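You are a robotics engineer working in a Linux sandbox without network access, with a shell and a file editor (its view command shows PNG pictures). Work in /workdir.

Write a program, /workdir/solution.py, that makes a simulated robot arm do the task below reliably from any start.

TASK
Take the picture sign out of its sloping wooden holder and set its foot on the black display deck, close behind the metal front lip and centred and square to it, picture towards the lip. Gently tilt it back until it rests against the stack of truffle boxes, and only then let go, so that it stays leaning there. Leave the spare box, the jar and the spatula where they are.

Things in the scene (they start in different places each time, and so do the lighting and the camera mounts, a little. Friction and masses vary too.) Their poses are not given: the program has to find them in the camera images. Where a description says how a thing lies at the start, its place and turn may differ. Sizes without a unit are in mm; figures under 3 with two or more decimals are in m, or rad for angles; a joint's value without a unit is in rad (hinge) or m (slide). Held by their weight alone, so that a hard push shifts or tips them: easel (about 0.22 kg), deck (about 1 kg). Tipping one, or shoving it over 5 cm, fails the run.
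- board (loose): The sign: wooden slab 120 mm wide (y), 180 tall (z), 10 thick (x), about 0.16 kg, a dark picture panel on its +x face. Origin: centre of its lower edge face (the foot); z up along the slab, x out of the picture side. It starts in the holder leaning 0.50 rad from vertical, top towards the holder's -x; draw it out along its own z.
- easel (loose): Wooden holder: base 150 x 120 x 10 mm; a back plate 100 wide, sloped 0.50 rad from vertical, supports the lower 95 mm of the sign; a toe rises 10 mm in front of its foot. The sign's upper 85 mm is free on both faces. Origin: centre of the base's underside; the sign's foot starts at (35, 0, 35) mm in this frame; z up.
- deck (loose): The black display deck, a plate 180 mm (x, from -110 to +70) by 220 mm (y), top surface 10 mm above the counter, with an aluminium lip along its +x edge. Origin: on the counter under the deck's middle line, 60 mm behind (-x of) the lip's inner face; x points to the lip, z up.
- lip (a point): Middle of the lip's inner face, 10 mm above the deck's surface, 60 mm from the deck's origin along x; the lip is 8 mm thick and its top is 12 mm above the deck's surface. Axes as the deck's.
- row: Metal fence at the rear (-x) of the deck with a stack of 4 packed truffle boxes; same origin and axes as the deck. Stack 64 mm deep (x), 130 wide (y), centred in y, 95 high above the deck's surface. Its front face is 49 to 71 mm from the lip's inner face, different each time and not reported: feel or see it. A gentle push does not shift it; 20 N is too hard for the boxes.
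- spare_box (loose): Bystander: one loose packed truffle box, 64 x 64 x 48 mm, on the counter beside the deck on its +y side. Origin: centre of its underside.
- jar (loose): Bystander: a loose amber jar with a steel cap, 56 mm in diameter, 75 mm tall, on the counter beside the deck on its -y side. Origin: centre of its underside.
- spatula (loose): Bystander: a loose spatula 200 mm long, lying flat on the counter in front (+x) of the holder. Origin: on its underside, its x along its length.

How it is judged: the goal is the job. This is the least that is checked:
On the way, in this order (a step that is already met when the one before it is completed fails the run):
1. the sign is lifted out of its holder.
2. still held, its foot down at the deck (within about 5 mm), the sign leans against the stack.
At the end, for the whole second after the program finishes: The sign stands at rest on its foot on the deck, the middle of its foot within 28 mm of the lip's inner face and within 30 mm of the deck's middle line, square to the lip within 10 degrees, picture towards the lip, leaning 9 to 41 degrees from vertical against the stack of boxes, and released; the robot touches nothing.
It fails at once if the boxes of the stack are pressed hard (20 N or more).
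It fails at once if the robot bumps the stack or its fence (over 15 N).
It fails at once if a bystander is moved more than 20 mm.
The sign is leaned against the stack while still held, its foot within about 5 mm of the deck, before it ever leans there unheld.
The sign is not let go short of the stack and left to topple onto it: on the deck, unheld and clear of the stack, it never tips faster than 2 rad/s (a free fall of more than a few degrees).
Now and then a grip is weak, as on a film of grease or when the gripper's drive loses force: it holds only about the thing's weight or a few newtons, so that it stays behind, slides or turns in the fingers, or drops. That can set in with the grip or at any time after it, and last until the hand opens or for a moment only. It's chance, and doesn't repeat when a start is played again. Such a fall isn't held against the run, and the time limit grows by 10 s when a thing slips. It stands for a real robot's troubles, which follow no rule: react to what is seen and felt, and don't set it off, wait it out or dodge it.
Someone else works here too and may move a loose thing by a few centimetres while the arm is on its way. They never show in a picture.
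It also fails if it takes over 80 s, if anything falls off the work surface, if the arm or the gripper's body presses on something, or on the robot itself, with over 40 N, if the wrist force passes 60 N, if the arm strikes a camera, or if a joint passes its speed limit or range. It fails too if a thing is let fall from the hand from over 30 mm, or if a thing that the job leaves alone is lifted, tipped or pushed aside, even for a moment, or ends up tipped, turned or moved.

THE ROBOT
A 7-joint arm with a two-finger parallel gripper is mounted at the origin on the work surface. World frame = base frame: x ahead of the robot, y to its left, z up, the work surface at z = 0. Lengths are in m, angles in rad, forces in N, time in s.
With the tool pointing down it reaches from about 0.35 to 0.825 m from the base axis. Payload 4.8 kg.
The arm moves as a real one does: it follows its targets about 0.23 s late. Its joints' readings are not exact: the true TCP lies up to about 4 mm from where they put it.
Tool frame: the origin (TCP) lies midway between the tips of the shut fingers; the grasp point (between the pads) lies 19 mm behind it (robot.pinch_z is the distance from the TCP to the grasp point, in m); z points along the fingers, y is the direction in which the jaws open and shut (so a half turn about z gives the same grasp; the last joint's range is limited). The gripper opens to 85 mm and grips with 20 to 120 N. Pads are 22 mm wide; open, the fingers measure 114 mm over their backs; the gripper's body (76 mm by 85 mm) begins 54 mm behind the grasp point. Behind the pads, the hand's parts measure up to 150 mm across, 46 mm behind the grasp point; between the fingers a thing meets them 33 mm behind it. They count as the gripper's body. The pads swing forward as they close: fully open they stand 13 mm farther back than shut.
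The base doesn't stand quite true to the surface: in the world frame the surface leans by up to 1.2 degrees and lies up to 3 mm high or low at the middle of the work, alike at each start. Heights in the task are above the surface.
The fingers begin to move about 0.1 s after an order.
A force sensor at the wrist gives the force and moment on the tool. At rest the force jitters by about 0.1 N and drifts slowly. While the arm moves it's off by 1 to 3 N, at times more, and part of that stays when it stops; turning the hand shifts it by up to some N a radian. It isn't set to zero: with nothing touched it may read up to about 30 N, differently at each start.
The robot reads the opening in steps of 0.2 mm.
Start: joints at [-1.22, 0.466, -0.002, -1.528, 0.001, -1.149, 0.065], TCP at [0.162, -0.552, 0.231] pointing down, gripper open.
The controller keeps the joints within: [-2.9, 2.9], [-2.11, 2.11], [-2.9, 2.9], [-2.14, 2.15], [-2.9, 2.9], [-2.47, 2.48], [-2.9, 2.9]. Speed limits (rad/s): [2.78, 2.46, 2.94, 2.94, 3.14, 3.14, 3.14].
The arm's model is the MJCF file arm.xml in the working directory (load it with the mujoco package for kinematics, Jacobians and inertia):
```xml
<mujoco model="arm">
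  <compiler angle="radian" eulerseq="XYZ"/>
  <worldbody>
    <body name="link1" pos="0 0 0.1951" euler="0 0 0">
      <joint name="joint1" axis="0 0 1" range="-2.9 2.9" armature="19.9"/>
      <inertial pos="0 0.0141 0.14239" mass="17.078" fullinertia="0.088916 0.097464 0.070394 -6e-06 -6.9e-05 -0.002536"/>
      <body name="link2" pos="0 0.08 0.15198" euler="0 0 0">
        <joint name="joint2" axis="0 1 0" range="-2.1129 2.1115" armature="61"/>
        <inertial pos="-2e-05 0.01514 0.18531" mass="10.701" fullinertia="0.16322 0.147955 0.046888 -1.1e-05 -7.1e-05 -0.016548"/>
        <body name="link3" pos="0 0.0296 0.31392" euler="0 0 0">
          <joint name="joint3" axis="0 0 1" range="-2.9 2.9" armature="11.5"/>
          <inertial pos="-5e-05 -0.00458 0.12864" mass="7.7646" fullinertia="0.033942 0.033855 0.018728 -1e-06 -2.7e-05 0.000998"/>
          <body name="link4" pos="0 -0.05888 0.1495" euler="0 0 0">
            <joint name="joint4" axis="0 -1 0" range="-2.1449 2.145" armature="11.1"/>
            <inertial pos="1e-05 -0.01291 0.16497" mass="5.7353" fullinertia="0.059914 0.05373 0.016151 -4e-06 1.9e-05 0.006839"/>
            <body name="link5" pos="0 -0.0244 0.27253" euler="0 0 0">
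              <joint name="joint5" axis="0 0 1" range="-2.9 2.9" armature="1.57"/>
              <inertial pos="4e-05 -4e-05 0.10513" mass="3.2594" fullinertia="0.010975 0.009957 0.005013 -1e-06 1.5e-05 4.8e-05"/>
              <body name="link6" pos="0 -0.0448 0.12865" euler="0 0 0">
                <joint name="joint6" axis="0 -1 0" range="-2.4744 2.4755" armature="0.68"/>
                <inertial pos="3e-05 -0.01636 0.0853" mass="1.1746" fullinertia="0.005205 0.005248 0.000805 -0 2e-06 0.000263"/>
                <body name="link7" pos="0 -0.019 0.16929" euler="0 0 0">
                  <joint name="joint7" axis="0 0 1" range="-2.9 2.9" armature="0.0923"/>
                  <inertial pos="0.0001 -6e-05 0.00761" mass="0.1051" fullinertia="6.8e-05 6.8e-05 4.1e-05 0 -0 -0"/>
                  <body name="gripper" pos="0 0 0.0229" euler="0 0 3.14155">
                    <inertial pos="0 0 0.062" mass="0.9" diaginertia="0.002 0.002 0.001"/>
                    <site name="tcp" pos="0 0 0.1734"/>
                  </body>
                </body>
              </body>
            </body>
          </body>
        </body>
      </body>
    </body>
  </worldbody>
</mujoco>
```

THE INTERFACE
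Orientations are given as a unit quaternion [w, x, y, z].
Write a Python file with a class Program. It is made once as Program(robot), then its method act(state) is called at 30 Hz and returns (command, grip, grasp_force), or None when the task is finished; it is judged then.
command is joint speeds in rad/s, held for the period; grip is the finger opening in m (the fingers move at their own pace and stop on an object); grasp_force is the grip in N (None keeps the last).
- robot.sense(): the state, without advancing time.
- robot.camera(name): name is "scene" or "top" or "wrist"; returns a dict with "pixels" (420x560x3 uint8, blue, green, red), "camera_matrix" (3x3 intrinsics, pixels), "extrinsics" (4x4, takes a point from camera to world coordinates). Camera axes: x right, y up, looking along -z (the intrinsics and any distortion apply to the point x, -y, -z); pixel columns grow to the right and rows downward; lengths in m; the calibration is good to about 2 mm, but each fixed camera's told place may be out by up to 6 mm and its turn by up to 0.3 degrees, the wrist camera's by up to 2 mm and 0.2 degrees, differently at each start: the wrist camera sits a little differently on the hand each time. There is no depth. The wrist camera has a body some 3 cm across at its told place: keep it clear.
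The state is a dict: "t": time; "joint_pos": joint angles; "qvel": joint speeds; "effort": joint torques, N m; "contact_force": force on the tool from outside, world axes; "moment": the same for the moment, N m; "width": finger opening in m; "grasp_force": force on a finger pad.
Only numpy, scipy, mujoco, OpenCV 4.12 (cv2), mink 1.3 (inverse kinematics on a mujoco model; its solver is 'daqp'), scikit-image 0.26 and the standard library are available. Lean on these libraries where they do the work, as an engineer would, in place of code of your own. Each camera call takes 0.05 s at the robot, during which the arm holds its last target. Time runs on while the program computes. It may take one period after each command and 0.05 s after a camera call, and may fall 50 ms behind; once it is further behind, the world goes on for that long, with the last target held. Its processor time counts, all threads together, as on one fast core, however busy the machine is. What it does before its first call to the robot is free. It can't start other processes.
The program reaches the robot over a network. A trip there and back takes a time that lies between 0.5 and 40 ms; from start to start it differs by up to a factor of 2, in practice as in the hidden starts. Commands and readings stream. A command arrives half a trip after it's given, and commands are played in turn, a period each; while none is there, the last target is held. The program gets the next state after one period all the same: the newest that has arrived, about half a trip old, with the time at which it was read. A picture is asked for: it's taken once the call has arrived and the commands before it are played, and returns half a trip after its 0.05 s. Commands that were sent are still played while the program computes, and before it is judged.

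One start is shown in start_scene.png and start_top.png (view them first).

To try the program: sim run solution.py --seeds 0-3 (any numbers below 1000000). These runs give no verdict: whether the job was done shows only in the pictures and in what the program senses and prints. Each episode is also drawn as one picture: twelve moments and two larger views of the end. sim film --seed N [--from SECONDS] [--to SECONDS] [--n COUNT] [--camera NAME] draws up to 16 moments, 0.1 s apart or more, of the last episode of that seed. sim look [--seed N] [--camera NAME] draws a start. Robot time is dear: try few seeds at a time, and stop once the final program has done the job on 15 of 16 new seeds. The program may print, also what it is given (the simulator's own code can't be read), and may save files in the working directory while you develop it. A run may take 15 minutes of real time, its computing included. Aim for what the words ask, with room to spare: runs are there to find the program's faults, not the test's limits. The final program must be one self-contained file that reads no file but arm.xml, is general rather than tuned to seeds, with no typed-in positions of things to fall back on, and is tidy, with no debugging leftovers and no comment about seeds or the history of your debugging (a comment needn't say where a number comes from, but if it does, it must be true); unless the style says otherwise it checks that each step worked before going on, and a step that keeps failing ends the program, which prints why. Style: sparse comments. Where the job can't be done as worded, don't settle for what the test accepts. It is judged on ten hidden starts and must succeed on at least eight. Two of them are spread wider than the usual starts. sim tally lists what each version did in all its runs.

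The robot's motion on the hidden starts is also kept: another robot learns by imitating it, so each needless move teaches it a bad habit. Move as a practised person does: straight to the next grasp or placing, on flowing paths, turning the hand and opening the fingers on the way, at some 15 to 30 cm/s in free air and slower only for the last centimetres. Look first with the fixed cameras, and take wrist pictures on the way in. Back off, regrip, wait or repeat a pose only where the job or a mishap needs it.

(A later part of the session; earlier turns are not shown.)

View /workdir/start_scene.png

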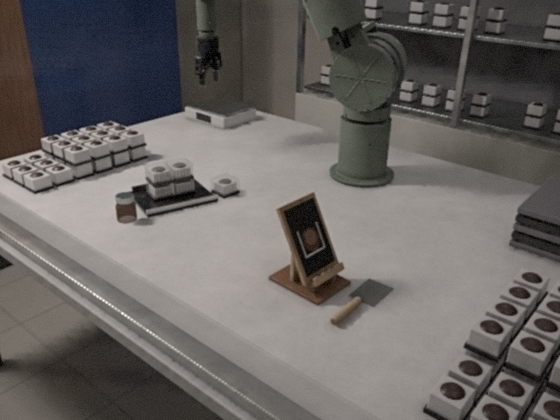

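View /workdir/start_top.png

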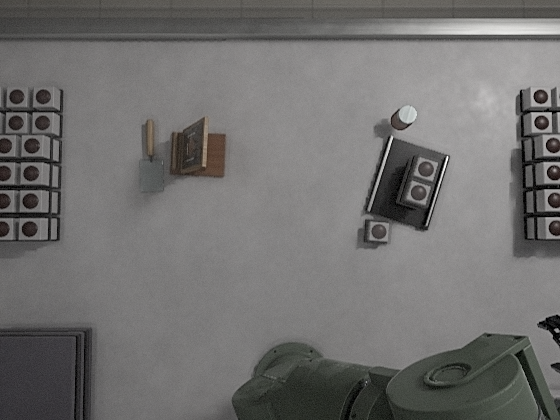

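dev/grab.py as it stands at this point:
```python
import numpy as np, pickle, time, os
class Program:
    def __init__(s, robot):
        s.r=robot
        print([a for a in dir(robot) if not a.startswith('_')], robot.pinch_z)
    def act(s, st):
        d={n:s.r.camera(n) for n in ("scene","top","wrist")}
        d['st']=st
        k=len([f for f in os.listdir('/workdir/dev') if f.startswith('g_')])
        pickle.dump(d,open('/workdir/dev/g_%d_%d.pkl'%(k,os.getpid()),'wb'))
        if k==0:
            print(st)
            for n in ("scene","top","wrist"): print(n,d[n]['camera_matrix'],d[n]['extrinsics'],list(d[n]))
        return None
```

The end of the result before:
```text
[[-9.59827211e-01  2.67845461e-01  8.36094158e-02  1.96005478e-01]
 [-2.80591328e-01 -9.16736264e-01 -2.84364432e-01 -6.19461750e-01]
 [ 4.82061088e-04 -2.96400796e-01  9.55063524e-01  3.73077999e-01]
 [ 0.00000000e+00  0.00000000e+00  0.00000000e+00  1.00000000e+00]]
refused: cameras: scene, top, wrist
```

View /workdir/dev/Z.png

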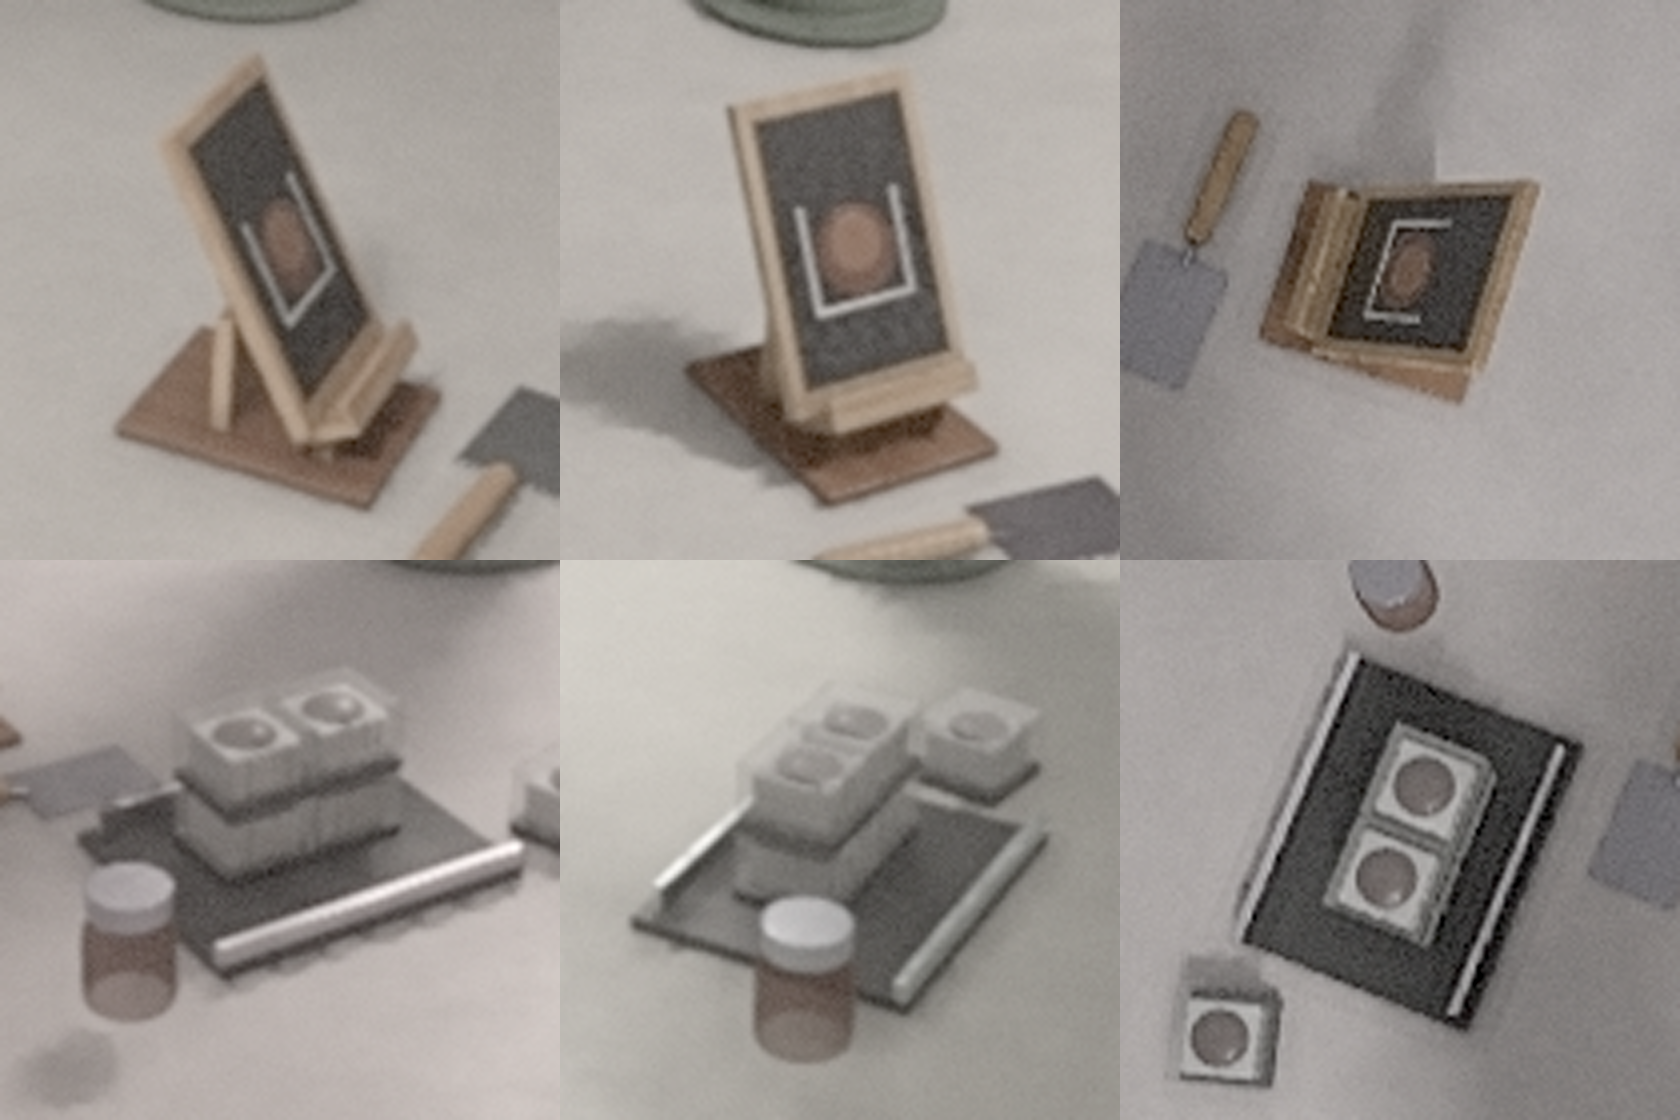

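```bash
cd /workdir; rm dev/g_*; sed -i 's/if k==0/if k<0/; /dir(robot)/d' dev/grab.py; for s in 0 1 2 3 4 6 7 8 9 10 11 12; do sim run dev/grab.py --seeds $s | head -1; mv dev/g_*.pkl dev/s$s.pkl; done
cat > dev/k.py <<'E'
import mujoco,numpy as np,pickle,glob
np.set_printoptions(precision=4,suppress=True)
m=mujoco.MjModel.from_xml_path('arm.xml');d=mujoco.MjData(m)
for f in sorted(glob.glob('dev/s*.pkl')):
    g=pickle.load(open(f,'rb'));d.qpos[:]=g['st']['joint_pos'];mujoco.mj_kinematics(m,d)
    T=np.eye(4);T[:3,:3]=d.site_xmat[0].reshape(3,3);T[:3,3]=d.site_xpos[0]
    C=np.linalg.inv(T)@g['wrist']['extrinsics']
    print(f,C[:3,3],C[:3,2],g['wrist']['camera_matrix'][[0,0,1],[0,2,2]],g['top']['extrinsics'][:3,3],g['scene']['extrinsics'][:3,3])
print(T,C)
E
python dev/k.py
```

```text
seed 0: ran (1.45 s)
seed 1: ran (1.45 s)
seed 2: ran (1.45 s)
seed 3: ran (1.45 s)
seed 4: ran (1.45 s)
seed 6: ran (1.45 s)
seed 7: ran (1.45 s)
seed 8: ran (1.45 s)
seed 9: ran (1.45 s)
seed 10: ran (1.45 s)
seed 11: ran (1.45 s)
seed 12: ran (1.45 s)
dev/s0.pkl [ 0.0748 -0.014  -0.1426] [ 0.2949 -0.0003 -0.9555] [296.9571 277.9882 208.1743] [0.3947 0.0405 1.1895] [1.4725 0.8852 0.752 ]
dev/s1.pkl [ 0.0748 -0.014  -0.1426] [ 0.2949 -0.0003 -0.9555] [296.9571 277.9882 208.1743] [0.377  0.0511 1.2104] [1.4756 0.8637 0.7138]
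dev/s10.pkl [ 0.0748 -0.014  -0.1426] [ 0.2949 -0.0003 -0.9555] [296.9571 277.9882 208.1743] [0.4138 0.0414 1.221 ] [1.4758 0.8901 0.7362]
dev/s11.pkl [ 0.0748 -0.014  -0.1426] [ 0.2949 -0.0003 -0.9555] [296.9571 277.9882 208.1743] [0.3839 0.043  1.221 ] [1.4674 0.9016 0.737 ]
dev/s12.pkl [ 0.0748 -0.014  -0.1426] [ 0.2949 -0.0003 -0.9555] [296.9571 277.9882 208.1743] [0.3967 0.0577 1.2037] [1.4791 0.891  0.7478]
dev/s2.pkl [ 0.0748 -0.014  -0.1426] [ 0.2949 -0.0003 -0.9555] [296.9571 277.9882 208.1743] [0.3884 0.0681 1.2157] [1.4919 0.8913 0.738 ]
dev/s3.pkl [ 0.0748 -0.014  -0.1426] [ 0.2949 -0.0003 -0.9555] [296.9571 277.9882 208.1743] [0.4014 0.0513 1.2168] [1.4912 0.8759 0.7393]
dev/s4.pkl [ 0.0748 -0.014  -0.1426] [ 0.2949 -0.0003 -0.9555] [296.9571 277.9882 208.1743] [0.3781 0.038  1.2138] [1.4887 0.901  0.7388]
dev/s6.pkl [ 0.0748 -0.014  -0.1426] [ 0.2949 -0.0003 -0.9555] [296.9571 277.9882 208.1743] [0.4142 0.0369 1.2042] [1.4742 0.8794 0.7446]
dev/s7.pkl [ 0.0748 -0.014  -0.1426] [ 0.2949 -0.0003 -0.9555] [296.9571 277.9882 208.1743] [0.374  0.0416 1.1944] [1.4671 0.8679 0.713 ]
dev/s8.pkl [ 0.0748 -0.014  -0.1426] [ 0.2949 -0.0003 -0.9555] [296.9571 277.9882 208.1743] [0.409  0.0596 1.2065] [1.5061 0.8843 0.713 ]
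dev/s9.pkl [ 0.0748 -0.014  -0.1426] [ 0.2949 -0.0003 -0.9555] [296.9571 277.9882 208.1743] [0.3874 0.0504 1.2151] [1.4803 0.8922 0.7248]
[[ 0.2811 -0.9597 -0.0004  0.1615]
 [-0.9597 -0.2811  0.0015 -0.5514]
 [-0.0015 -0.     -1.      0.2306]
 [ 0.      0.      0.      1.    ]] [[-0.0005  0.9555  0.2949  0.0748]
 [ 1.      0.0006 -0.0003 -0.014 ]
 [-0.0005  0.2949 -0.9555 -0.1426]
 [ 0.      0.      0.      1.    ]]
```

```bash
cd /workdir; cat > dev/v0.py <<'E'
import numpy as np,cv2,pickle,glob,time
from scipy.spatial.transform import Rotation as Rot
def pose(p=(0,0,0),r=(0,0,0)):
    T=np.eye(4);T[:3,:3]=Rot.from_rotvec(r).as_matrix();T[:3,3]=p;return T
def ap(T,p): return p@T[:3,:3].T+T[:3,3]
class View:
    def __init__(s,d):
        s.im=d['pixels'];s.T=d['extrinsics'];s.K=d['camera_matrix']
        s.P=s.K@np.diag([1,-1,-1.])@np.linalg.inv(s.T)[:3]
        f=cv2.GaussianBlur(s.im.astype(np.float32),(0,0),1.0)
        g=f.mean(2); s.L=np.log(g+10); w=(f[...,2]-f[...,0])/(g+10); s.W=w-np.median(w[::8,::8])
    def px(s,p):
        h=p@s.P[:,:3].T+s.P[:,3];return h[...,:2]/h[...,2:]
    def rect(s,T,xs,ys,img=None):
        X,Y=np.meshgrid(xs,ys);u=s.px(ap(T,np.stack([X,Y,0*X],-1))).astype('f4')
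        return cv2.remap(s.im if img is None else img,u[...,0],u[...,1],cv2.INTER_CUBIC)
if __name__=='__main__':
    o=[]
    for f in sorted(glob.glob('dev/s*.pkl')):
        g=pickle.load(open(f,'rb'));v=View(g['top'])
        xs=np.arange(.25,.95,.004);ys=np.arange(-.6,.6,.004);T=pose((0,0,.01))
        L=v.rect(T,xs,ys,v.L);W=v.rect(T,xs,ys,v.W)
        o.append(np.hstack([np.clip((L-3.3)*130,0,255),np.clip(W*300+40,0,255)]).astype('u1'))
    cv2.imwrite('dev/o.png',np.vstack([np.hstack(o[i:i+4]) for i in range(0,12,4)]))
E
python dev/v0.py
```

View /workdir/dev/o.png

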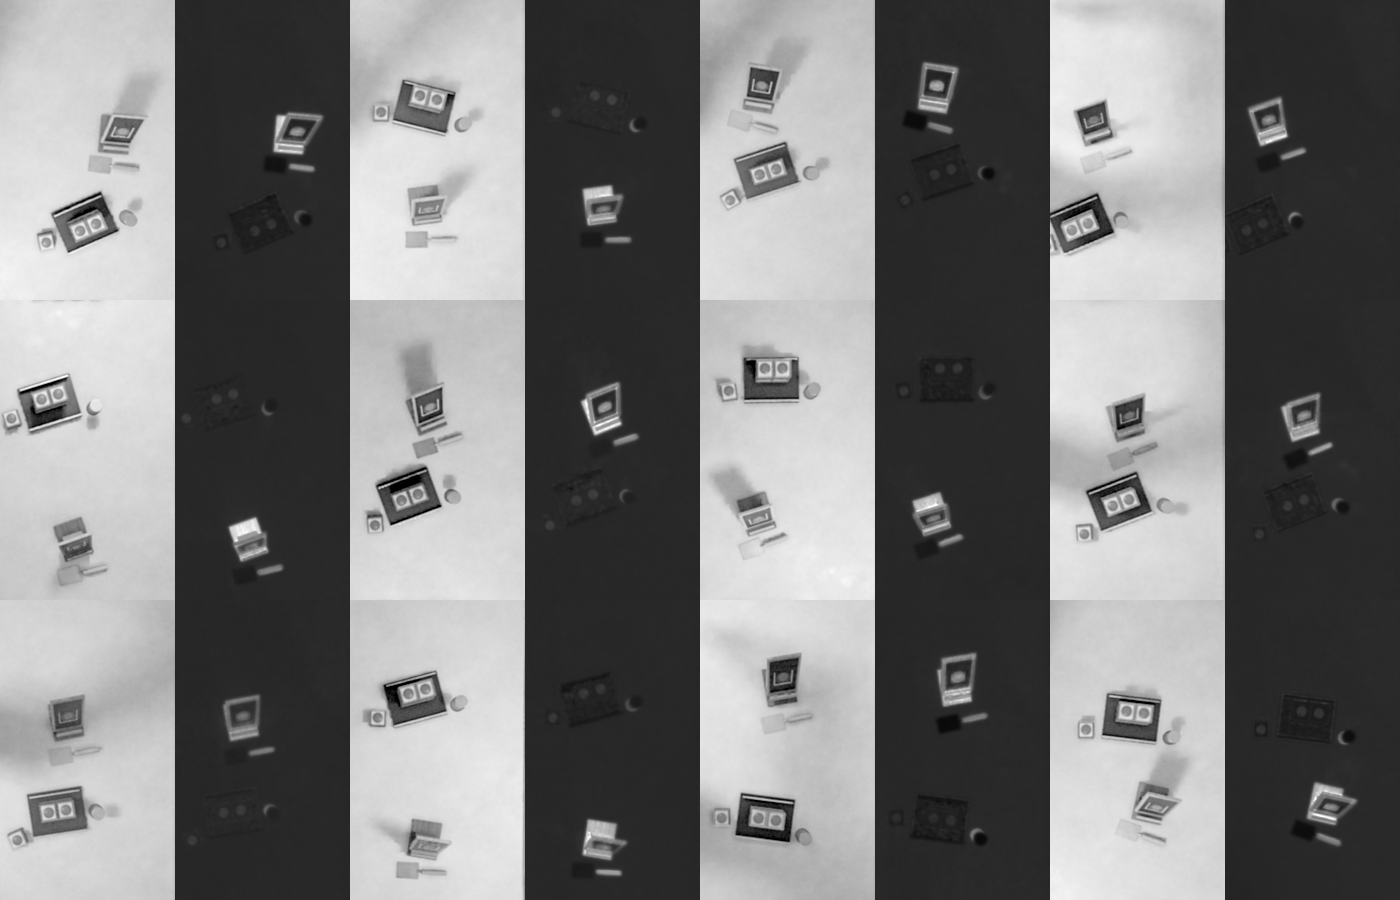

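```bash
cd /workdir; cat > dev/p1_base.py <<'E'
"""Move the picture sign from its holder to the display deck and lean it on the stack of boxes."""
import itertools
from dataclasses import dataclass

import cv2
import mink
import mujoco
import numpy as np
from scipy.spatial.transform import Rotation

DT = 1 / 30

SIGN_W, SIGN_H, SIGN_T = 0.120, 0.180, 0.010
FRAME_W = 0.009
HOLDER_LEAN = 0.50
HOLDER_FOOT = np.array([0.035, 0.0, 0.035])
DECK_TOP, LIP_X, STACK_H = 0.010, 0.060, 0.095
STACK_GAPS = (0.049, 0.071)


def pose(p=(0, 0, 0), rotvec=(0, 0, 0)):
    T = np.eye(4)
    T[:3, :3] = cv2.Rodrigues(np.array(rotvec, float))[0]
    T[:3, 3] = p
    return T


def apply(T, points):
    return np.asarray(points) @ T[:3, :3].T + T[:3, 3]


def unit(v):
    return v / (np.linalg.norm(v, axis=-1, keepdims=True) + 1e-12)


def gap(A, B):
    return np.linalg.norm(A[:3, 3] - B[:3, 3])


def leaning(foot, lean):
    return pose(foot, (0, -lean, 0))


inv = np.linalg.inv
SIGN_IN_HOLDER = leaning(HOLDER_FOOT, HOLDER_LEAN)
E
cat > dev/p2_vis.py <<'E'


# ---------------------------------------------------------------- vision

class View:
    """A calibrated picture as two channels: brightness and woodiness."""

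    def __init__(self, shot, place_error, blockers=()):
        self.place_error = place_error
        self.blockers = list(blockers)
        self.centre = shot["extrinsics"][:3, 3]
        self.focal = shot["camera_matrix"][0, 0]
        self.P = shot["camera_matrix"] @ np.diag([1.0, -1, -1]) @ inv(shot["extrinsics"])[:3]
        image = cv2.GaussianBlur(shot["pixels"].astype(np.float32), (0, 0), 0.8)
        grey, warm = cv2.split(cv2.transform(image, np.array([[1 / 3, 1 / 3, 1 / 3], [-1, 0, 1]])))
        level = float(np.percentile(grey[::8, ::8], 70))
        warm -= grey * float(np.median((warm[::8, ::8] / (grey[::8, ::8] + 1))[grey[::8, ::8] > 0.8 * level]))
        self.linear = cv2.merge([grey, 2 * warm]) / level
        self.relative = cv2.merge([np.log((grey + 10) / (level + 10)), np.minimum(3 * warm / (grey + 15), 1)])

    def project(self, points):
        h = points @ self.P[:, :3].T + self.P[:, 3]
        return h[..., :2] / np.maximum(h[..., 2:], 1e-3)

    def sees(self, points, blockers):
        uv = self.project(points)
        seen = np.all((uv > 5) & (uv < np.array(self.linear.shape[1::-1]) - 6), axis=1)
        for T, low, high in self.blockers + blockers:
            local = inv(T)
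            eye = apply(local, self.centre)
            ray = apply(local, points) - eye + 1e-12
            a, b = (low - eye) / ray, (high - eye) / ray
            enter, leave = np.minimum(a, b).max(1), np.maximum(a, b).min(1)
            seen &= ~((enter < leave) & (enter < 0.995) & (leave > 0))
        return seen


def sample(image, uv):
    return cv2.remap(image, uv.astype(np.float32), None, cv2.INTER_LINEAR, borderMode=cv2.BORDER_REPLICATE)


def edge(a, b, across, contrast, spacing=0.006):
    """Rows of point, tangent, direction across, and the change of the two channels that way."""
    a, b = np.array(a, float), np.array(b, float)
    n = max(2, round(np.linalg.norm(b - a) / spacing))
    points = a + np.outer(np.linspace(0, 1, n + 2)[1:-1], b - a)
    return np.hstack([points, np.tile(np.r_[unit(b - a), across, contrast], (n, 1))])


def outline(low, high, eye, contrast):
    """The edges of a box that form its silhouette from the eye."""
    ends = np.array([low, high])
    rows = []
    for (i, j), si, sj in itertools.product([(0, 1), (0, 2), (1, 2)], (0, 1), (0, 1)):
        facing_i = (eye[i] - ends[si, i]) * (2 * si - 1) > 0
        facing_j = (eye[j] - ends[sj, j]) * (2 * sj - 1) > 0
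        if facing_i != facing_j:
            corners, out = ends.copy(), np.zeros(3)
            corners[:, i], corners[:, j] = ends[si, i], ends[sj, j]
            out[[i, j]] = 2 * si - 1, 2 * sj - 1
            rows.append(edge(*corners, out, contrast))
    return np.vstack(rows)


SIGN_BOX = np.array([[-SIGN_T / 2, -SIGN_W / 2, 0], [SIGN_T / 2, SIGN_W / 2, SIGN_H]])


def sign_model(eye):
    rows = [outline(*SIGN_BOX, eye, (0, -1))]
    if unit(eye - (SIGN_T / 2, 0, SIGN_H / 2))[0] > 0.1:
        x, y, z = SIGN_T / 2 + 0.0005, SIGN_W / 2 - FRAME_W, SIGN_H - FRAME_W
        rows += [edge((x, s * y, FRAME_W), (x, s * y, z), (0, s, 0), (0.6, 0.6)) for s in (-1, 1)]
        rows += [edge((x, -y, h), (x, y, h), (0, 0, s), (0.6, 0.6)) for h, s in ((z, 1), (FRAME_W, -1))]
    return np.vstack(rows), []


def holder_model(eye):
    """The sign standing in its holder, in the holder's frame."""
    sign, _ = sign_model(apply(inv(SIGN_IN_HOLDER), eye))
    sign = sign[sign[:, 2] > 0.025]
    R = SIGN_IN_HOLDER[:3, :3]
    sign = np.hstack([apply(SIGN_IN_HOLDER, sign[:, :3]), sign[:, 3:6] @ R.T, sign[:, 6:9] @ R.T, sign[:, 9:]])
    base = outline((-0.075, -0.06, 0), (0.075, 0.06, 0.01), eye, (0.5, -0.7))
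    solids = [(SIGN_IN_HOLDER, *(SIGN_BOX + [[0.002], [-0.002]])),
              (SIGN_IN_HOLDER, np.array([-0.015, -0.064, -0.012]), np.array([0.028, 0.064, 0.012]))]
    return np.vstack([sign, base]), solids


def deck_model(eye):
    plate = outline((-0.11, -0.11, 0), (0.07, 0.11, DECK_TOP), eye, (1, 0))
    plate = plate[plate[:, 0] < LIP_X - 0.004]
    x, z = (LIP_X, DECK_TOP + 0.008) if eye[0] > LIP_X else (LIP_X, DECK_TOP + 0.004)
    lip = edge((x, -0.1, z), (x, 0.1, z), (1, 0, 0), (1, 0))
    solids = [(np.eye(4), np.array([-0.078, -0.068, DECK_TOP]), np.array([0.014, 0.068, DECK_TOP + STACK_H]))]
    return np.vstack([plate, lip]), solids


def visible_edges(model, T, view):
    rows, solids = model(apply(inv(T), view.centre))
    return rows[view.sees(apply(T, rows[:, :3]), [(T @ S, low, high) for S, low, high in solids])]


def edge_normals(rows, T, view):
    points = apply(T, rows[:, :3])
    uv = view.project(points)
    along = view.project(points + 1e-3 * rows[:, 3:6] @ T[:3, :3].T) - uv
    across = view.project(points + 1e-3 * rows[:, 6:9] @ T[:3, :3].T) - uv
    normal = unit(along[:, ::-1] * (1, -1))
    return uv, normal * np.sign(np.sum(normal * across, 1, keepdims=True))


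def search(model, views, guess, span, step, turns):
    """Try the model on a grid of level shifts and turns about the guess; best pose for each turn."""
    axis = np.arange(-span, span + step / 2, step)
    shifts = np.array([(x, y, 0) for x in axis for y in axis])
    found = []
    for turn in turns:
        T = guess @ pose(rotvec=(0, 0, turn))
        score = np.zeros(len(shifts))
        for view in views:
            rows = visible_edges(model, T, view)[::2]
            if len(rows) == 0:
                continue
            _, normal = edge_normals(rows, T, view)
            offset = (normal * 0.7 * step * view.focal / np.linalg.norm(view.centre - T[:3, 3])).astype(np.float32)
            h = (apply(T, rows[:, :3]) @ view.P[:, :3].T + view.P[:, 3]).astype(np.float32)
            h = h + (shifts @ view.P[:, :3].T).astype(np.float32)[:, None]
            uv = h[..., :2] / h[..., 2:]
            change = (sample(view.relative, uv + offset) - sample(view.relative, uv - offset))
            contrast = rows[:, 9:].astype(np.float32)
            score += np.clip(change[..., 0] * contrast[:, 0] + change[..., 1] * contrast[:, 1], -0.5, 0.5).sum(1)
        found.append((score.max(), pose(shifts[score.argmax()]) @ T))
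        yield
    return sorted(found, key=lambda f: -f[0])


@dataclass
class Fit:
    pose: np.ndarray
    support: float
    points: int


def fit_edges(model, views, guess, slack, reaches=(0.012, 0.006, 0.003)):
    """Refine a pose on the pictures' edges. Slack is the guess's spread, in its own axes."""
    spread = np.r_[slack, np.repeat([v.place_error for v in views], 3)]
    x = np.zeros(len(spread))

    def placed(x, k):
        return pose(x[6 + 3 * k:9 + 3 * k]) @ guess @ pose(x[:3], x[3:6])

    for reach in reaches:
        matches, expected = [], 0
        for k, view in enumerate(views):
            T = placed(x, k)
            rows = visible_edges(model, T, view)
            if len(rows) == 0:
                continue
            uv, normal = edge_normals(rows, T, view)
            n = int(np.clip(reach * view.focal / np.linalg.norm(view.centre - T[:3, 3]), 2, 25))
            steps = np.arange(-n - 2, n + 3)
            profile = sample(view.linear, uv[:, None] + steps[:, None] * normal[:, None])
            slope = np.einsum("nsc,nc->ns", profile[:, 2:] - profile[:, :-2], rows[:, 9:])
            best = 1 + np.argmax(slope[:, 1:-1] * (1 - 0.5 * (steps[2:-2] / n) ** 2), 1)
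            before, peak, after = (slope[np.arange(len(rows)), best + d] for d in (-1, 0, 1))
            shift = steps[best + 1] + np.clip((after - before) / (4 * peak - 2 * before - 2 * after + 1e-6), -1, 1)
            ok = peak > 0.06
            matches.append((k, rows[ok, :3], (uv + shift[:, None] * normal)[ok], normal[ok]))
            expected += len(rows)
        if sum(len(m[1]) for m in matches) < 12:
            return Fit(guess, 0.0, 0)
        for scale in (n / 2 + 1, n / 4 + 0.5, 1.0):
            errors, jacobians = [], []
            for k, points, target, normal in matches:
                view, T = views[k], placed(x, k)
                world = apply(T, points)
                uv, depth = view.project(world), world @ view.P[2, :3] + view.P[2, 3]
                pull = (normal @ view.P[:2, :3] - np.outer(np.sum(normal * uv, 1), view.P[2, :3])) / depth[:, None]
                J = np.zeros((len(points), len(x)))
                J[:, :3] = pull @ guess[:3, :3]
                J[:, 3:6] = np.cross(points, pull @ T[:3, :3])
                J[:, 6 + 3 * k:9 + 3 * k] = pull
                errors.append(np.sum((target - uv) * normal, 1))
                jacobians.append(J)
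            error, J = np.concatenate(errors), np.vstack(jacobians)
            weight = 0.5 / (1 + (error / scale) ** 2)
            x += np.linalg.solve(J.T @ (weight[:, None] * J) + np.diag(spread ** -2.0),
                                 J.T @ (weight * error) - x / spread ** 2)
        yield
    agreeing = int(np.sum(np.abs(error) < 1.5))
    return Fit(guess @ pose(x[:3], x[3:6]), agreeing / expected, agreeing)


def finish(task):
    """Run a stepwise computation to its end at once."""
    while True:
        try:
            next(task)
        except StopIteration as done:
            return done.value


def plan_view(view, height, cell=0.008):
    """The reachable counter as seen at one height, and the place of each cell."""
    x, y = np.meshgrid(np.arange(0.2, 0.92, cell), np.arange(-0.58, 0.58, cell))
    grid = np.stack([x, y, np.full_like(x, height)], -1)
    return sample(view.relative, view.project(grid)), grid * (1, 1, 0)


ON_COUNTER = np.array([0.03, 0.03, 0.005, 0.012, 0.012, 0.2])


def find_standing(model, views, place, span):
    """Find a thing that stands on the counter near a place, turned any way."""
    rough = finish(search(model, views[:1], pose(place), span, 0.01, np.arange(0, 2 * np.pi, np.pi / 18)))
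    fits = [finish(fit_edges(model, views, T, ON_COUNTER)) for _, T in rough[:4]]
    return max(fits, key=lambda f: f.points)


def find_holder(views):
    image, grid = plan_view(views[0], 0.07)
    wood = cv2.GaussianBlur(image[..., 1], (0, 0), 5)
    return find_standing(holder_model, views, grid.reshape(-1, 3)[wood.argmax()], 0.06)


def find_deck(views):
    image, grid = plan_view(views[0], DECK_TOP)
    dark = np.clip(-image[..., 0], 0, 1) - 2 * cv2.blur(np.maximum(image[..., 1], 0), (5, 5))
    blob = cv2.blur(dark, (23, 23)) - cv2.blur(np.clip(-image[..., 0], 0, 1), (45, 45))
    return find_standing(deck_model, views, grid.reshape(-1, 3)[blob.argmax()], 0.06)
E
cat > dev/tv.py <<'E'
import pickle,glob,time
exec(open('dev/p1_base.py').read()+open('dev/p2_vis.py').read())
np.set_printoptions(precision=4,suppress=True,linewidth=170)
cv2.setNumThreads(1)
def e6(T): return np.r_[T[:3,3]*1000,Rotation.from_matrix(T[:3,:3]).as_euler('ZYX',degrees=True)].round(1)
def draw(shot,v,model,T,size=350,half=60):
    uv=v.project(apply(T,visible_edges(model,T,v)[:,:3]))
    im=(255*(shot['pixels']/255.)**.7).astype('u1')
    c=uv.mean(0) if half else None
    if half: k=size/2/half; M=np.array([[k,0,size/2-k*c[0]],[0,k,size/2-k*c[1]]]); sz=(size,size)
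    else: k=size/560; M=np.array([[k,0,0],[0,k,0.]]); sz=(size,size*3//4)
    im=cv2.warpAffine(im,M,sz,flags=cv2.INTER_CUBIC)
    for p in uv@M[:,:2].T+M[:,2]: cv2.circle(im,tuple((p*16).astype(int)),16,(0,255,0),-1,cv2.LINE_AA,4)
    return im
if __name__=='__main__':
  o=[]
  for f in sorted(glob.glob('dev/s*.pkl')):
    g=pickle.load(open(f,'rb'));t=time.time();vs=[View(g['top'],.005),View(g['scene'],.005)]
    h=find_holder(vs);t1=time.time();d=find_deck(vs)
    print(f,e6(h.pose),'%.2f'%h.support,h.points,e6(d.pose),'%.2f'%d.support,d.points,'%.2f %.2f'%(t1-t,time.time()-t1))
    o.append(np.hstack([draw(g[n],v,m,T,240) for m,T in((holder_model,h.pose),(deck_model,d.pose)) for n,v in zip(('top','scene'),vs)]))
  cv2.imwrite('dev/o.png',np.vstack([np.hstack(o[i:i+2]) for i in range(0,12,2)]))
E
OMP_NUM_THREADS=1 python dev/tv.py
```

View /workdir/dev/o.png

```text
dev/s0.pkl [702.4 -62.4   2.6  95.    0.4  -0.4] 0.94 382 [592.2 307.7   5.6  66.2   0.   -0.1] 0.89 196 0.10 0.05
dev/s1.pkl [548.9 215.5  -2.6  82.3  -0.   -0.6] 0.91 383 [ 544.4 -155.9   -1.6  103.8    0.5   -0.6] 0.95 204 0.10 0.05
dev/s10.pkl [ 488.3 -229.    -1.1   99.4    0.4   -0.3] 0.96 374 [520.3 103.8  -0.   71.6   0.5  -0.6] 0.91 196 0.09 0.05
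dev/s11.pkl [ 423.  -107.4   -0.2   71.2   -0.1   -0.5] 1.00 391 [383.8 310.5   0.9  67.    0.    0. ] 0.85 185 0.09 0.05
dev/s12.pkl [540.6 355.7  -3.1  70.   -0.6  -0.6] 0.93 386 [ 435.8 -221.1   -4.4 -107.1   -0.7    1. ] 0.90 200 0.09 0.05
dev/s2.pkl [ 549.6 -147.5   -2.4   68.     0.1   -0.4] 0.95 375 [488.8 206.8  -0.5  69.5   0.2  -1.1] 0.89 196 0.09 0.05
dev/s3.pkl [475.3 256.7   0.2  72.    0.4  -0.4] 0.97 400 [ 536.1 -322.7    0.2  -90.8    0.9    0.9] 0.89 193 0.09 0.05
dev/s4.pkl [ 550.3 -123.9   -0.2   72.8    0.    -0.5] 0.92 363 [531.8 222.6   0.5  68.9   0.2  -0.4] 0.90 199 0.10 0.06
dev/s6.pkl [ 513.7 -121.9    0.1   79.     0.3   -0.3] 0.96 378 [483.3 265.7   0.2  81.    0.1  -0.5] 0.91 199 0.10 0.05
dev/s7.pkl [543.4 359.1  -1.3  98.5   0.1  -0.3] 0.92 400 [ 497.9 -231.    -0.9 -105.    -0.8    0.8] 0.90 198 0.11 0.05
dev/s8.pkl [ 566.5 -259.5   -0.    80.4    0.2   -0.5] 0.95 378 [504.4 291.   -2.8  97.4  -0.5  -0.5] 0.98 213 0.11 0.05
dev/s9.pkl [643.  213.7  -1.5 102.7   0.5  -0.4] 0.90 386 [ 578.3 -163.4   -0.8  -83.     0.4    0.9] 0.91 199 0.10 0.05
```

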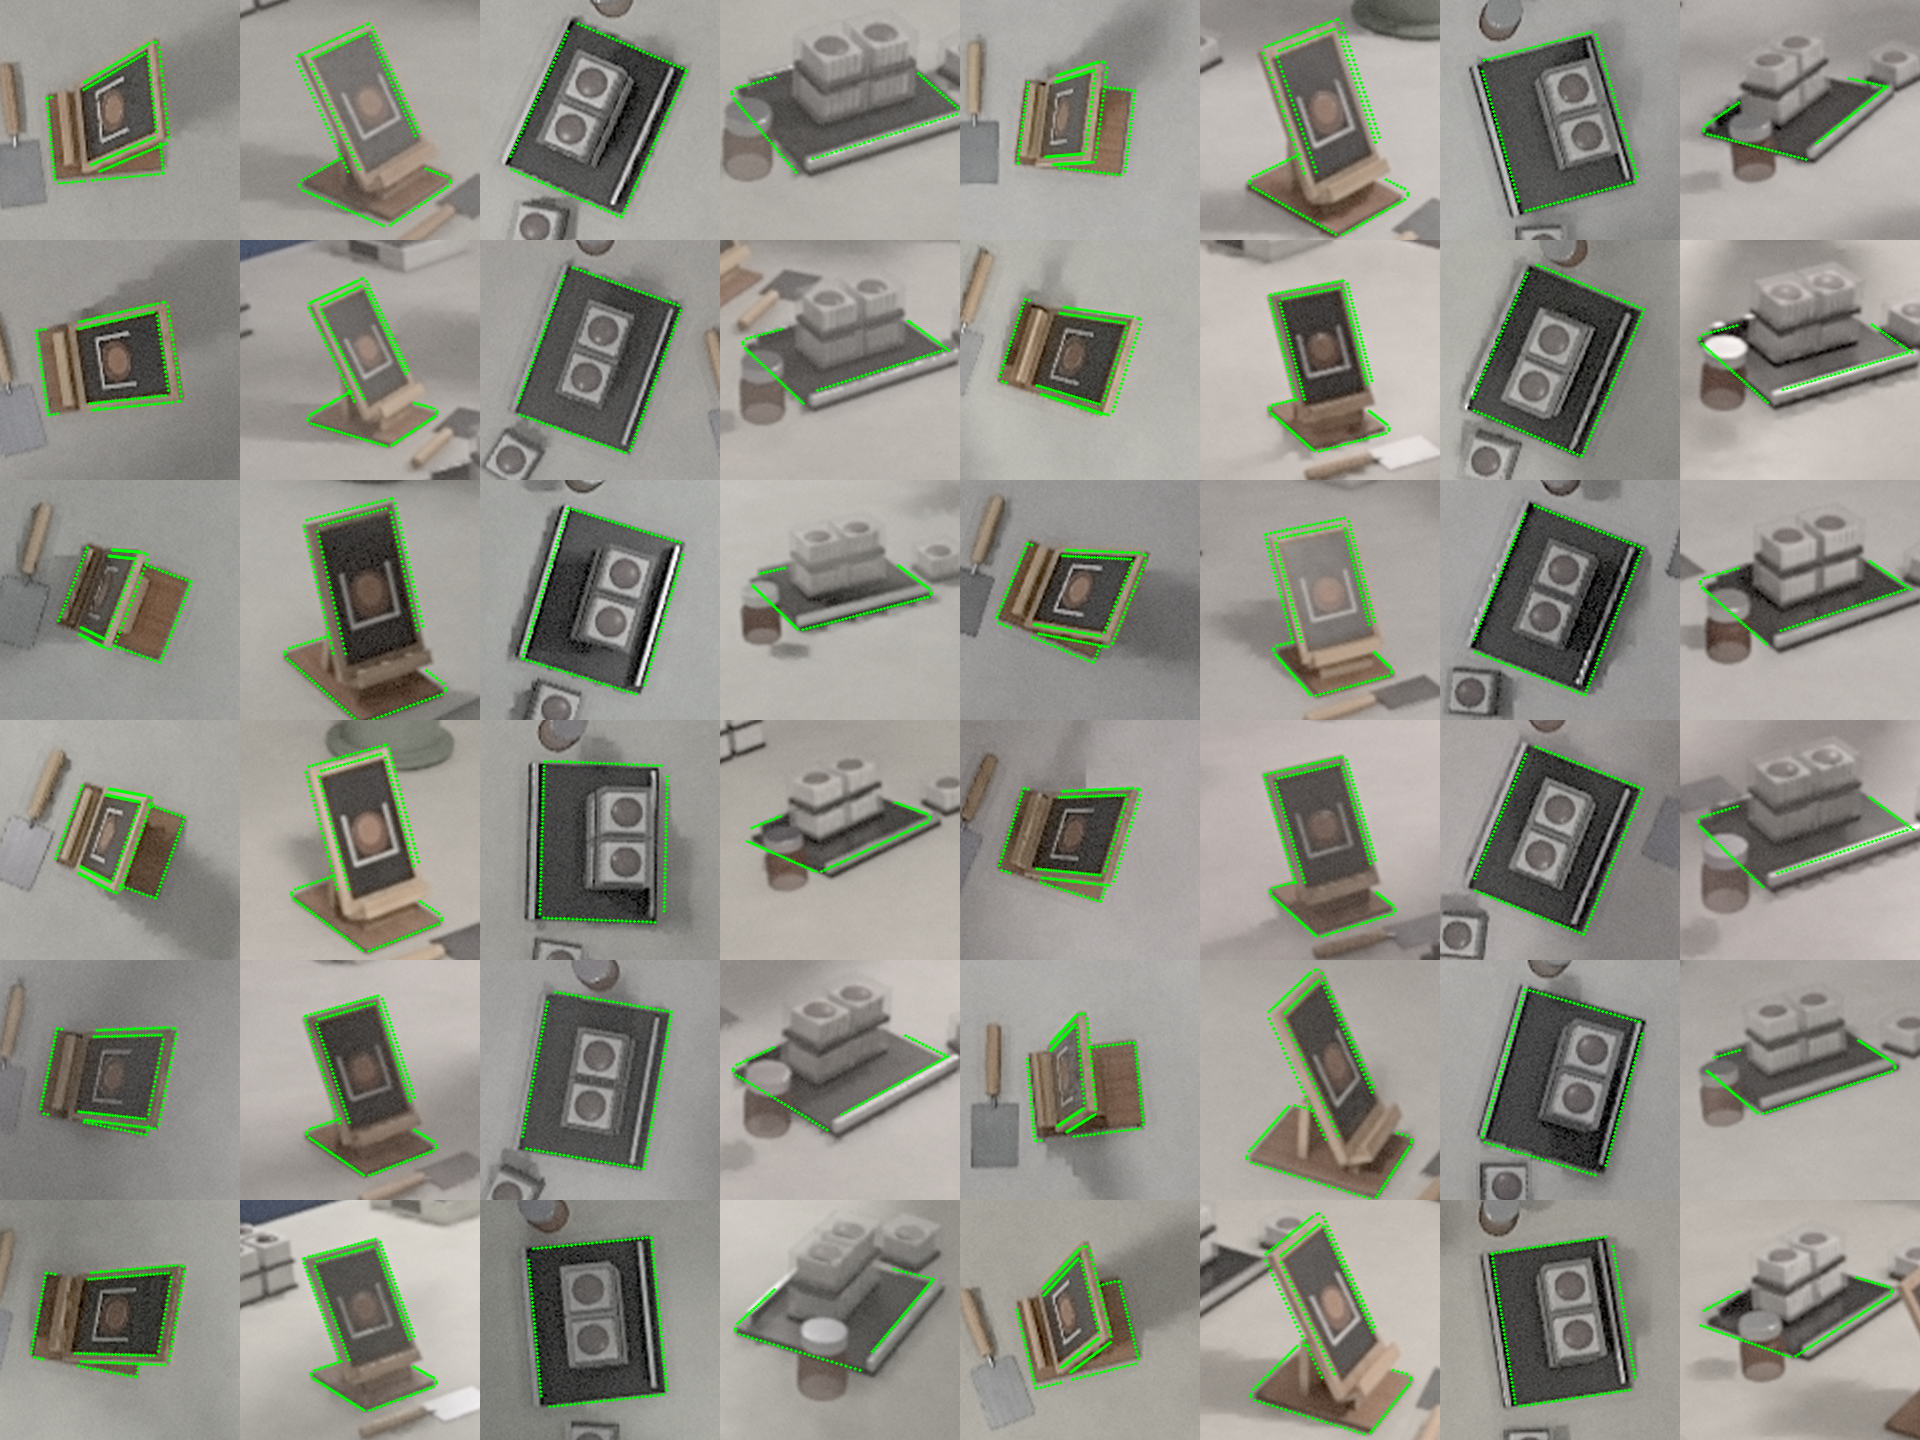

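```bash
cd /workdir; cat > dev/p3_arm.py <<'E'


# ---------------------------------------------------------------- motion

def to_coords(T):
    return np.r_[T[:3, 3], Rotation.from_matrix(T[:3, :3]).as_euler("ZYX")]


def from_coords(c):
    T = pose(c[:3])
    T[:3, :3] = Rotation.from_euler("ZYX", c[3:]).as_matrix()
    return T


@dataclass
class Stroke:
    """A displacement with smooth ramps. Strokes that overlap add up to one flowing path."""
    start: float
    duration: float
    ramp: float
    delta: np.ndarray
    bow: np.ndarray

    def at(self, t):
        def climb(u):
            if u <= 0:
                return 0.0
            if u >= self.ramp:
                return u - self.ramp / 2
            return u / 2 - self.ramp / (2 * np.pi) * np.sin(np.pi * u / self.ramp)

        cruise = self.duration - self.ramp
        s = (climb(t - self.start) - climb(t - self.start - cruise)) / cruise
        return s * self.delta + 4 * s * (1 - s) * self.bow


class Arm:
    """Steers a frame carried by the tool along strokes and turns them into joint speeds."""

    MAX_SPEED = 1.8

    def __init__(self):
        self.model = mujoco.MjModel.from_xml_path("arm.xml")
        self.target = mink.Configuration(self.model)
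        self.probe = mink.Configuration(self.model)
        self.task = mink.FrameTask("tcp", "site", position_cost=1.0, orientation_cost=0.3, lm_damping=0.1)
        self.posture = mink.PostureTask(self.model, cost=[0, 0, 0.004, 0, 0, 0, 0])
        self.posture.set_target(np.zeros(7))
        self.limits = [mink.ConfigurationLimit(self.model, min_distance_from_limits=0.04),
                       mink.VelocityLimit(self.model, {f"joint{i}": self.MAX_SPEED for i in range(1, 8)})]
        self.clock = 0.0
        self.strokes = []

    def start(self, q, frame):
        self.target.update(q)
        self.frame = frame
        self.origin = to_coords(self.tool(q) @ frame)

    def tool(self, q):
        self.probe.update(q)
        return self.probe.get_transform_frame_to_world("tcp", "site").as_matrix()

    def coords(self, t):
        return self.origin + sum(s.at(t) for s in self.strokes)

    @property
    def here(self):
        return from_coords(self.coords(self.clock))

    @property
    def remaining(self):
        return max((s.start + s.duration - self.clock for s in self.strokes), default=0.0)

    @property
    def goal(self):
        return from_coords(self.coords(self.clock + self.remaining))

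    def carry(self, frame):
        """Steer another frame of the tool from now on."""
        tool = self.here @ inv(self.frame)
        self.origin = self.origin + to_coords(tool @ frame) - self.coords(self.clock)
        self.frame = frame

    def add(self, goal, duration, ramp, delay=0.0, bow=(0, 0, 0)):
        delta = to_coords(goal) - to_coords(self.goal)
        delta[3:] = (delta[3:] + np.pi) % (2 * np.pi) - np.pi
        self.strokes.append(Stroke(self.clock + delay, duration, min(ramp, duration / 2), delta, np.r_[bow, 0, 0, 0]))

    def then(self, goal, speed, ramp=0.4, overlap=0.0, turn_rate=0.9):
        """Queue a move, bowed outwards where a straight line would pass too near the base."""
        last = self.goal
        turn = Rotation.from_matrix(last[:3, :3].T @ goal[:3, :3]).magnitude()
        a, b = last[:3, 3] * (1, 1, 0), goal[:3, 3] * (1, 1, 0)
        radius = min((np.linalg.norm(a) + np.linalg.norm(b)) / 2, 0.52)
        bow = unit(a + b) * max(0.0, radius - np.linalg.norm(a + b) / 2)
        duration = ramp + max(gap(last, goal) / speed, turn / turn_rate, ramp)
        self.add(goal, duration, ramp, max(0.0, self.remaining - overlap), bow)

    def halt(self):
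        self.origin, self.strokes = self.coords(self.clock), []

    def solve(self, configuration, tool):
        self.task.set_target(mink.SE3.from_matrix(tool))
        speed = mink.solve_ik(configuration, [self.task, self.posture], DT, "daqp", 1e-5, limits=self.limits)
        configuration.integrate_inplace(speed, DT)
        return speed

    def step(self):
        self.clock += DT
        for stroke in [s for s in self.strokes if s.start + s.duration <= self.clock]:
            self.origin = self.origin + stroke.delta
            self.strokes = [s for s in self.strokes if s is not stroke]
        return self.solve(self.target, self.here @ inv(self.frame))
E
cat > dev/log.py <<'E'


import pickle as _pk, os as _os, time as _tm
_P=Program
class _R:
    def __init__(s,r,o): s.r=r;s.o=o;s.pinch_z=r.pinch_z
    def sense(s): return s.r.sense()
    def camera(s,n):
        d=s.r.camera(n); s.o._pics.append((len(s.o._log),n,d)); return d
class Program(_P):
    def __init__(s,r):
        s._log=[];s._pics=[];s.notes=[];super().__init__(_R(r,s))
    def act(s,st):
        t=_tm.process_time()
        try: o=super().act(st)
        except Exception:
            import traceback;traceback.print_exc();print(traceback.format_exc());o=None
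        s._log.append(dict(st,out=o,qt=s.arm.target.q.copy(),frame=s.arm.frame.copy(),cpu=_tm.process_time()-t))
        if o is None: _pk.dump(dict(log=s._log,pics=s._pics,notes=s.notes),open('/workdir/dev/new_%d.pkl'%_os.getpid(),'wb'))
        return o
E
cat > dev/explore.py <<'E'
class Program:
    def __init__(s,r):
        s.robot=r;s.arm=Arm();s.grip=0.085;s.script=s.run()
    def act(s,st):
        s.state=st
        try: next(s.script)
        except StopIteration: return None
        return s.arm.step(),s.grip,40
    def wait(s,left=0,extra=0):
        while s.arm.remaining>left: yield
        for _ in range(round(extra/DT)): yield
    def run(s):
        a=s.arm
        G=np.array([[0,-1,0,0],[-1,0,0,0],[0,0,-1,0.138],[0,0,0,1.]]) # tool in sign
        a.start(s.state['joint_pos'],inv(G))
        vs=[View(s.robot.camera(n),.005) for n in('top','scene')]
        H=find_holder(vs).pose;D=find_deck(vs).pose
        if D[:3,0]@H[:3,0]<0: D=D@pose((-.04,0,0),(0,0,np.pi))
        s.notes+=[H,D]
        S=H@SIGN_IN_HOLDER
        a.then(S@pose((.035,0,.12)),.28)
        a.then(S@pose((0,0,.06)),.15,overlap=.4)
        for left in(1.4,.8,.4):
            yield from s.wait(left); s.robot.camera('wrist')
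        yield from s.wait(0,.6); v=View(s.robot.camera('wrist'),.0005)
        f=finish(fit_edges(holder_model,[v],H,np.array([.01,.01,.005,.012,.012,.03])))
        print(f.support,f.points,(inv(H)@f.pose)[:3,3]);s.notes.append(f.pose)
        S=f.pose@SIGN_IN_HOLDER
        a.then(S,.1);yield from s.wait(0,.3);s.robot.camera('wrist')
        s.grip=0;yield from s.wait(0,1.3);s.robot.camera('wrist')
        a.then(S@pose((0,0,.04)),.1)
        U=S@pose(rotvec=(0,.3,0));U[2,3]=.16
        a.then(U,.2,overlap=.3)
        a.then(D@leaning((.046,0,.16),.2),.25,overlap=.4)
        for left in(1.4,.8,.4):
            yield from s.wait(left); s.robot.camera('wrist')
        yield from s.wait(0,.6);s.robot.camera('wrist');s.robot.camera('scene');s.robot.camera('top')
        a.then(D@leaning((.04,0,.09),.2),.15);yield from s.wait(0,.4);s.robot.camera('wrist')
        a.then(D@leaning((.04,0,.04),.2),.15);yield from s.wait(0,.4);s.robot.camera('wrist');s.robot.camera('scene')
E
cat > dev/go.sh <<'E'
#!/bin/bash
# usage: go.sh main.py seeds...
cd /workdir; m=$1; shift
cat dev/p1_base.py dev/p2_vis.py dev/p3_arm.py $m dev/log.py > dev/logged.py
for s in "$@"; do sim run dev/logged.py --seeds $s; mv dev/new_*.pkl dev/r$s.pkl; done
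E
chmod +x dev/go.sh; dev/go.sh dev/explore.py 1 2
```

```text
seed 1: ran (15.45 s, 0.09 s of it while the program computed)
  peaks (forces smoothed over 0.04 s; joint_speed as a share of its limit): {'wrist_N': 15.23, 'joint_speed': 0.32}
  printed:
    0.6074074074074074 82 [-0.00158644  0.00062417 -0.00010523]
seed 1 drawn, picture: /workdir/pics/film_15_1.png
1 run
seed 2: ran (14.42 s, 0.1 s of it while the program computed)
  peaks (forces smoothed over 0.04 s; joint_speed as a share of its limit): {'wrist_N': 8.06, 'joint_speed': 0.25}
  printed:
    0.7761194029850746 104 [-0.00119196  0.00531859 -0.00250281]
seed 2 drawn, picture: /workdir/pics/film_16_2.png
1 run
```

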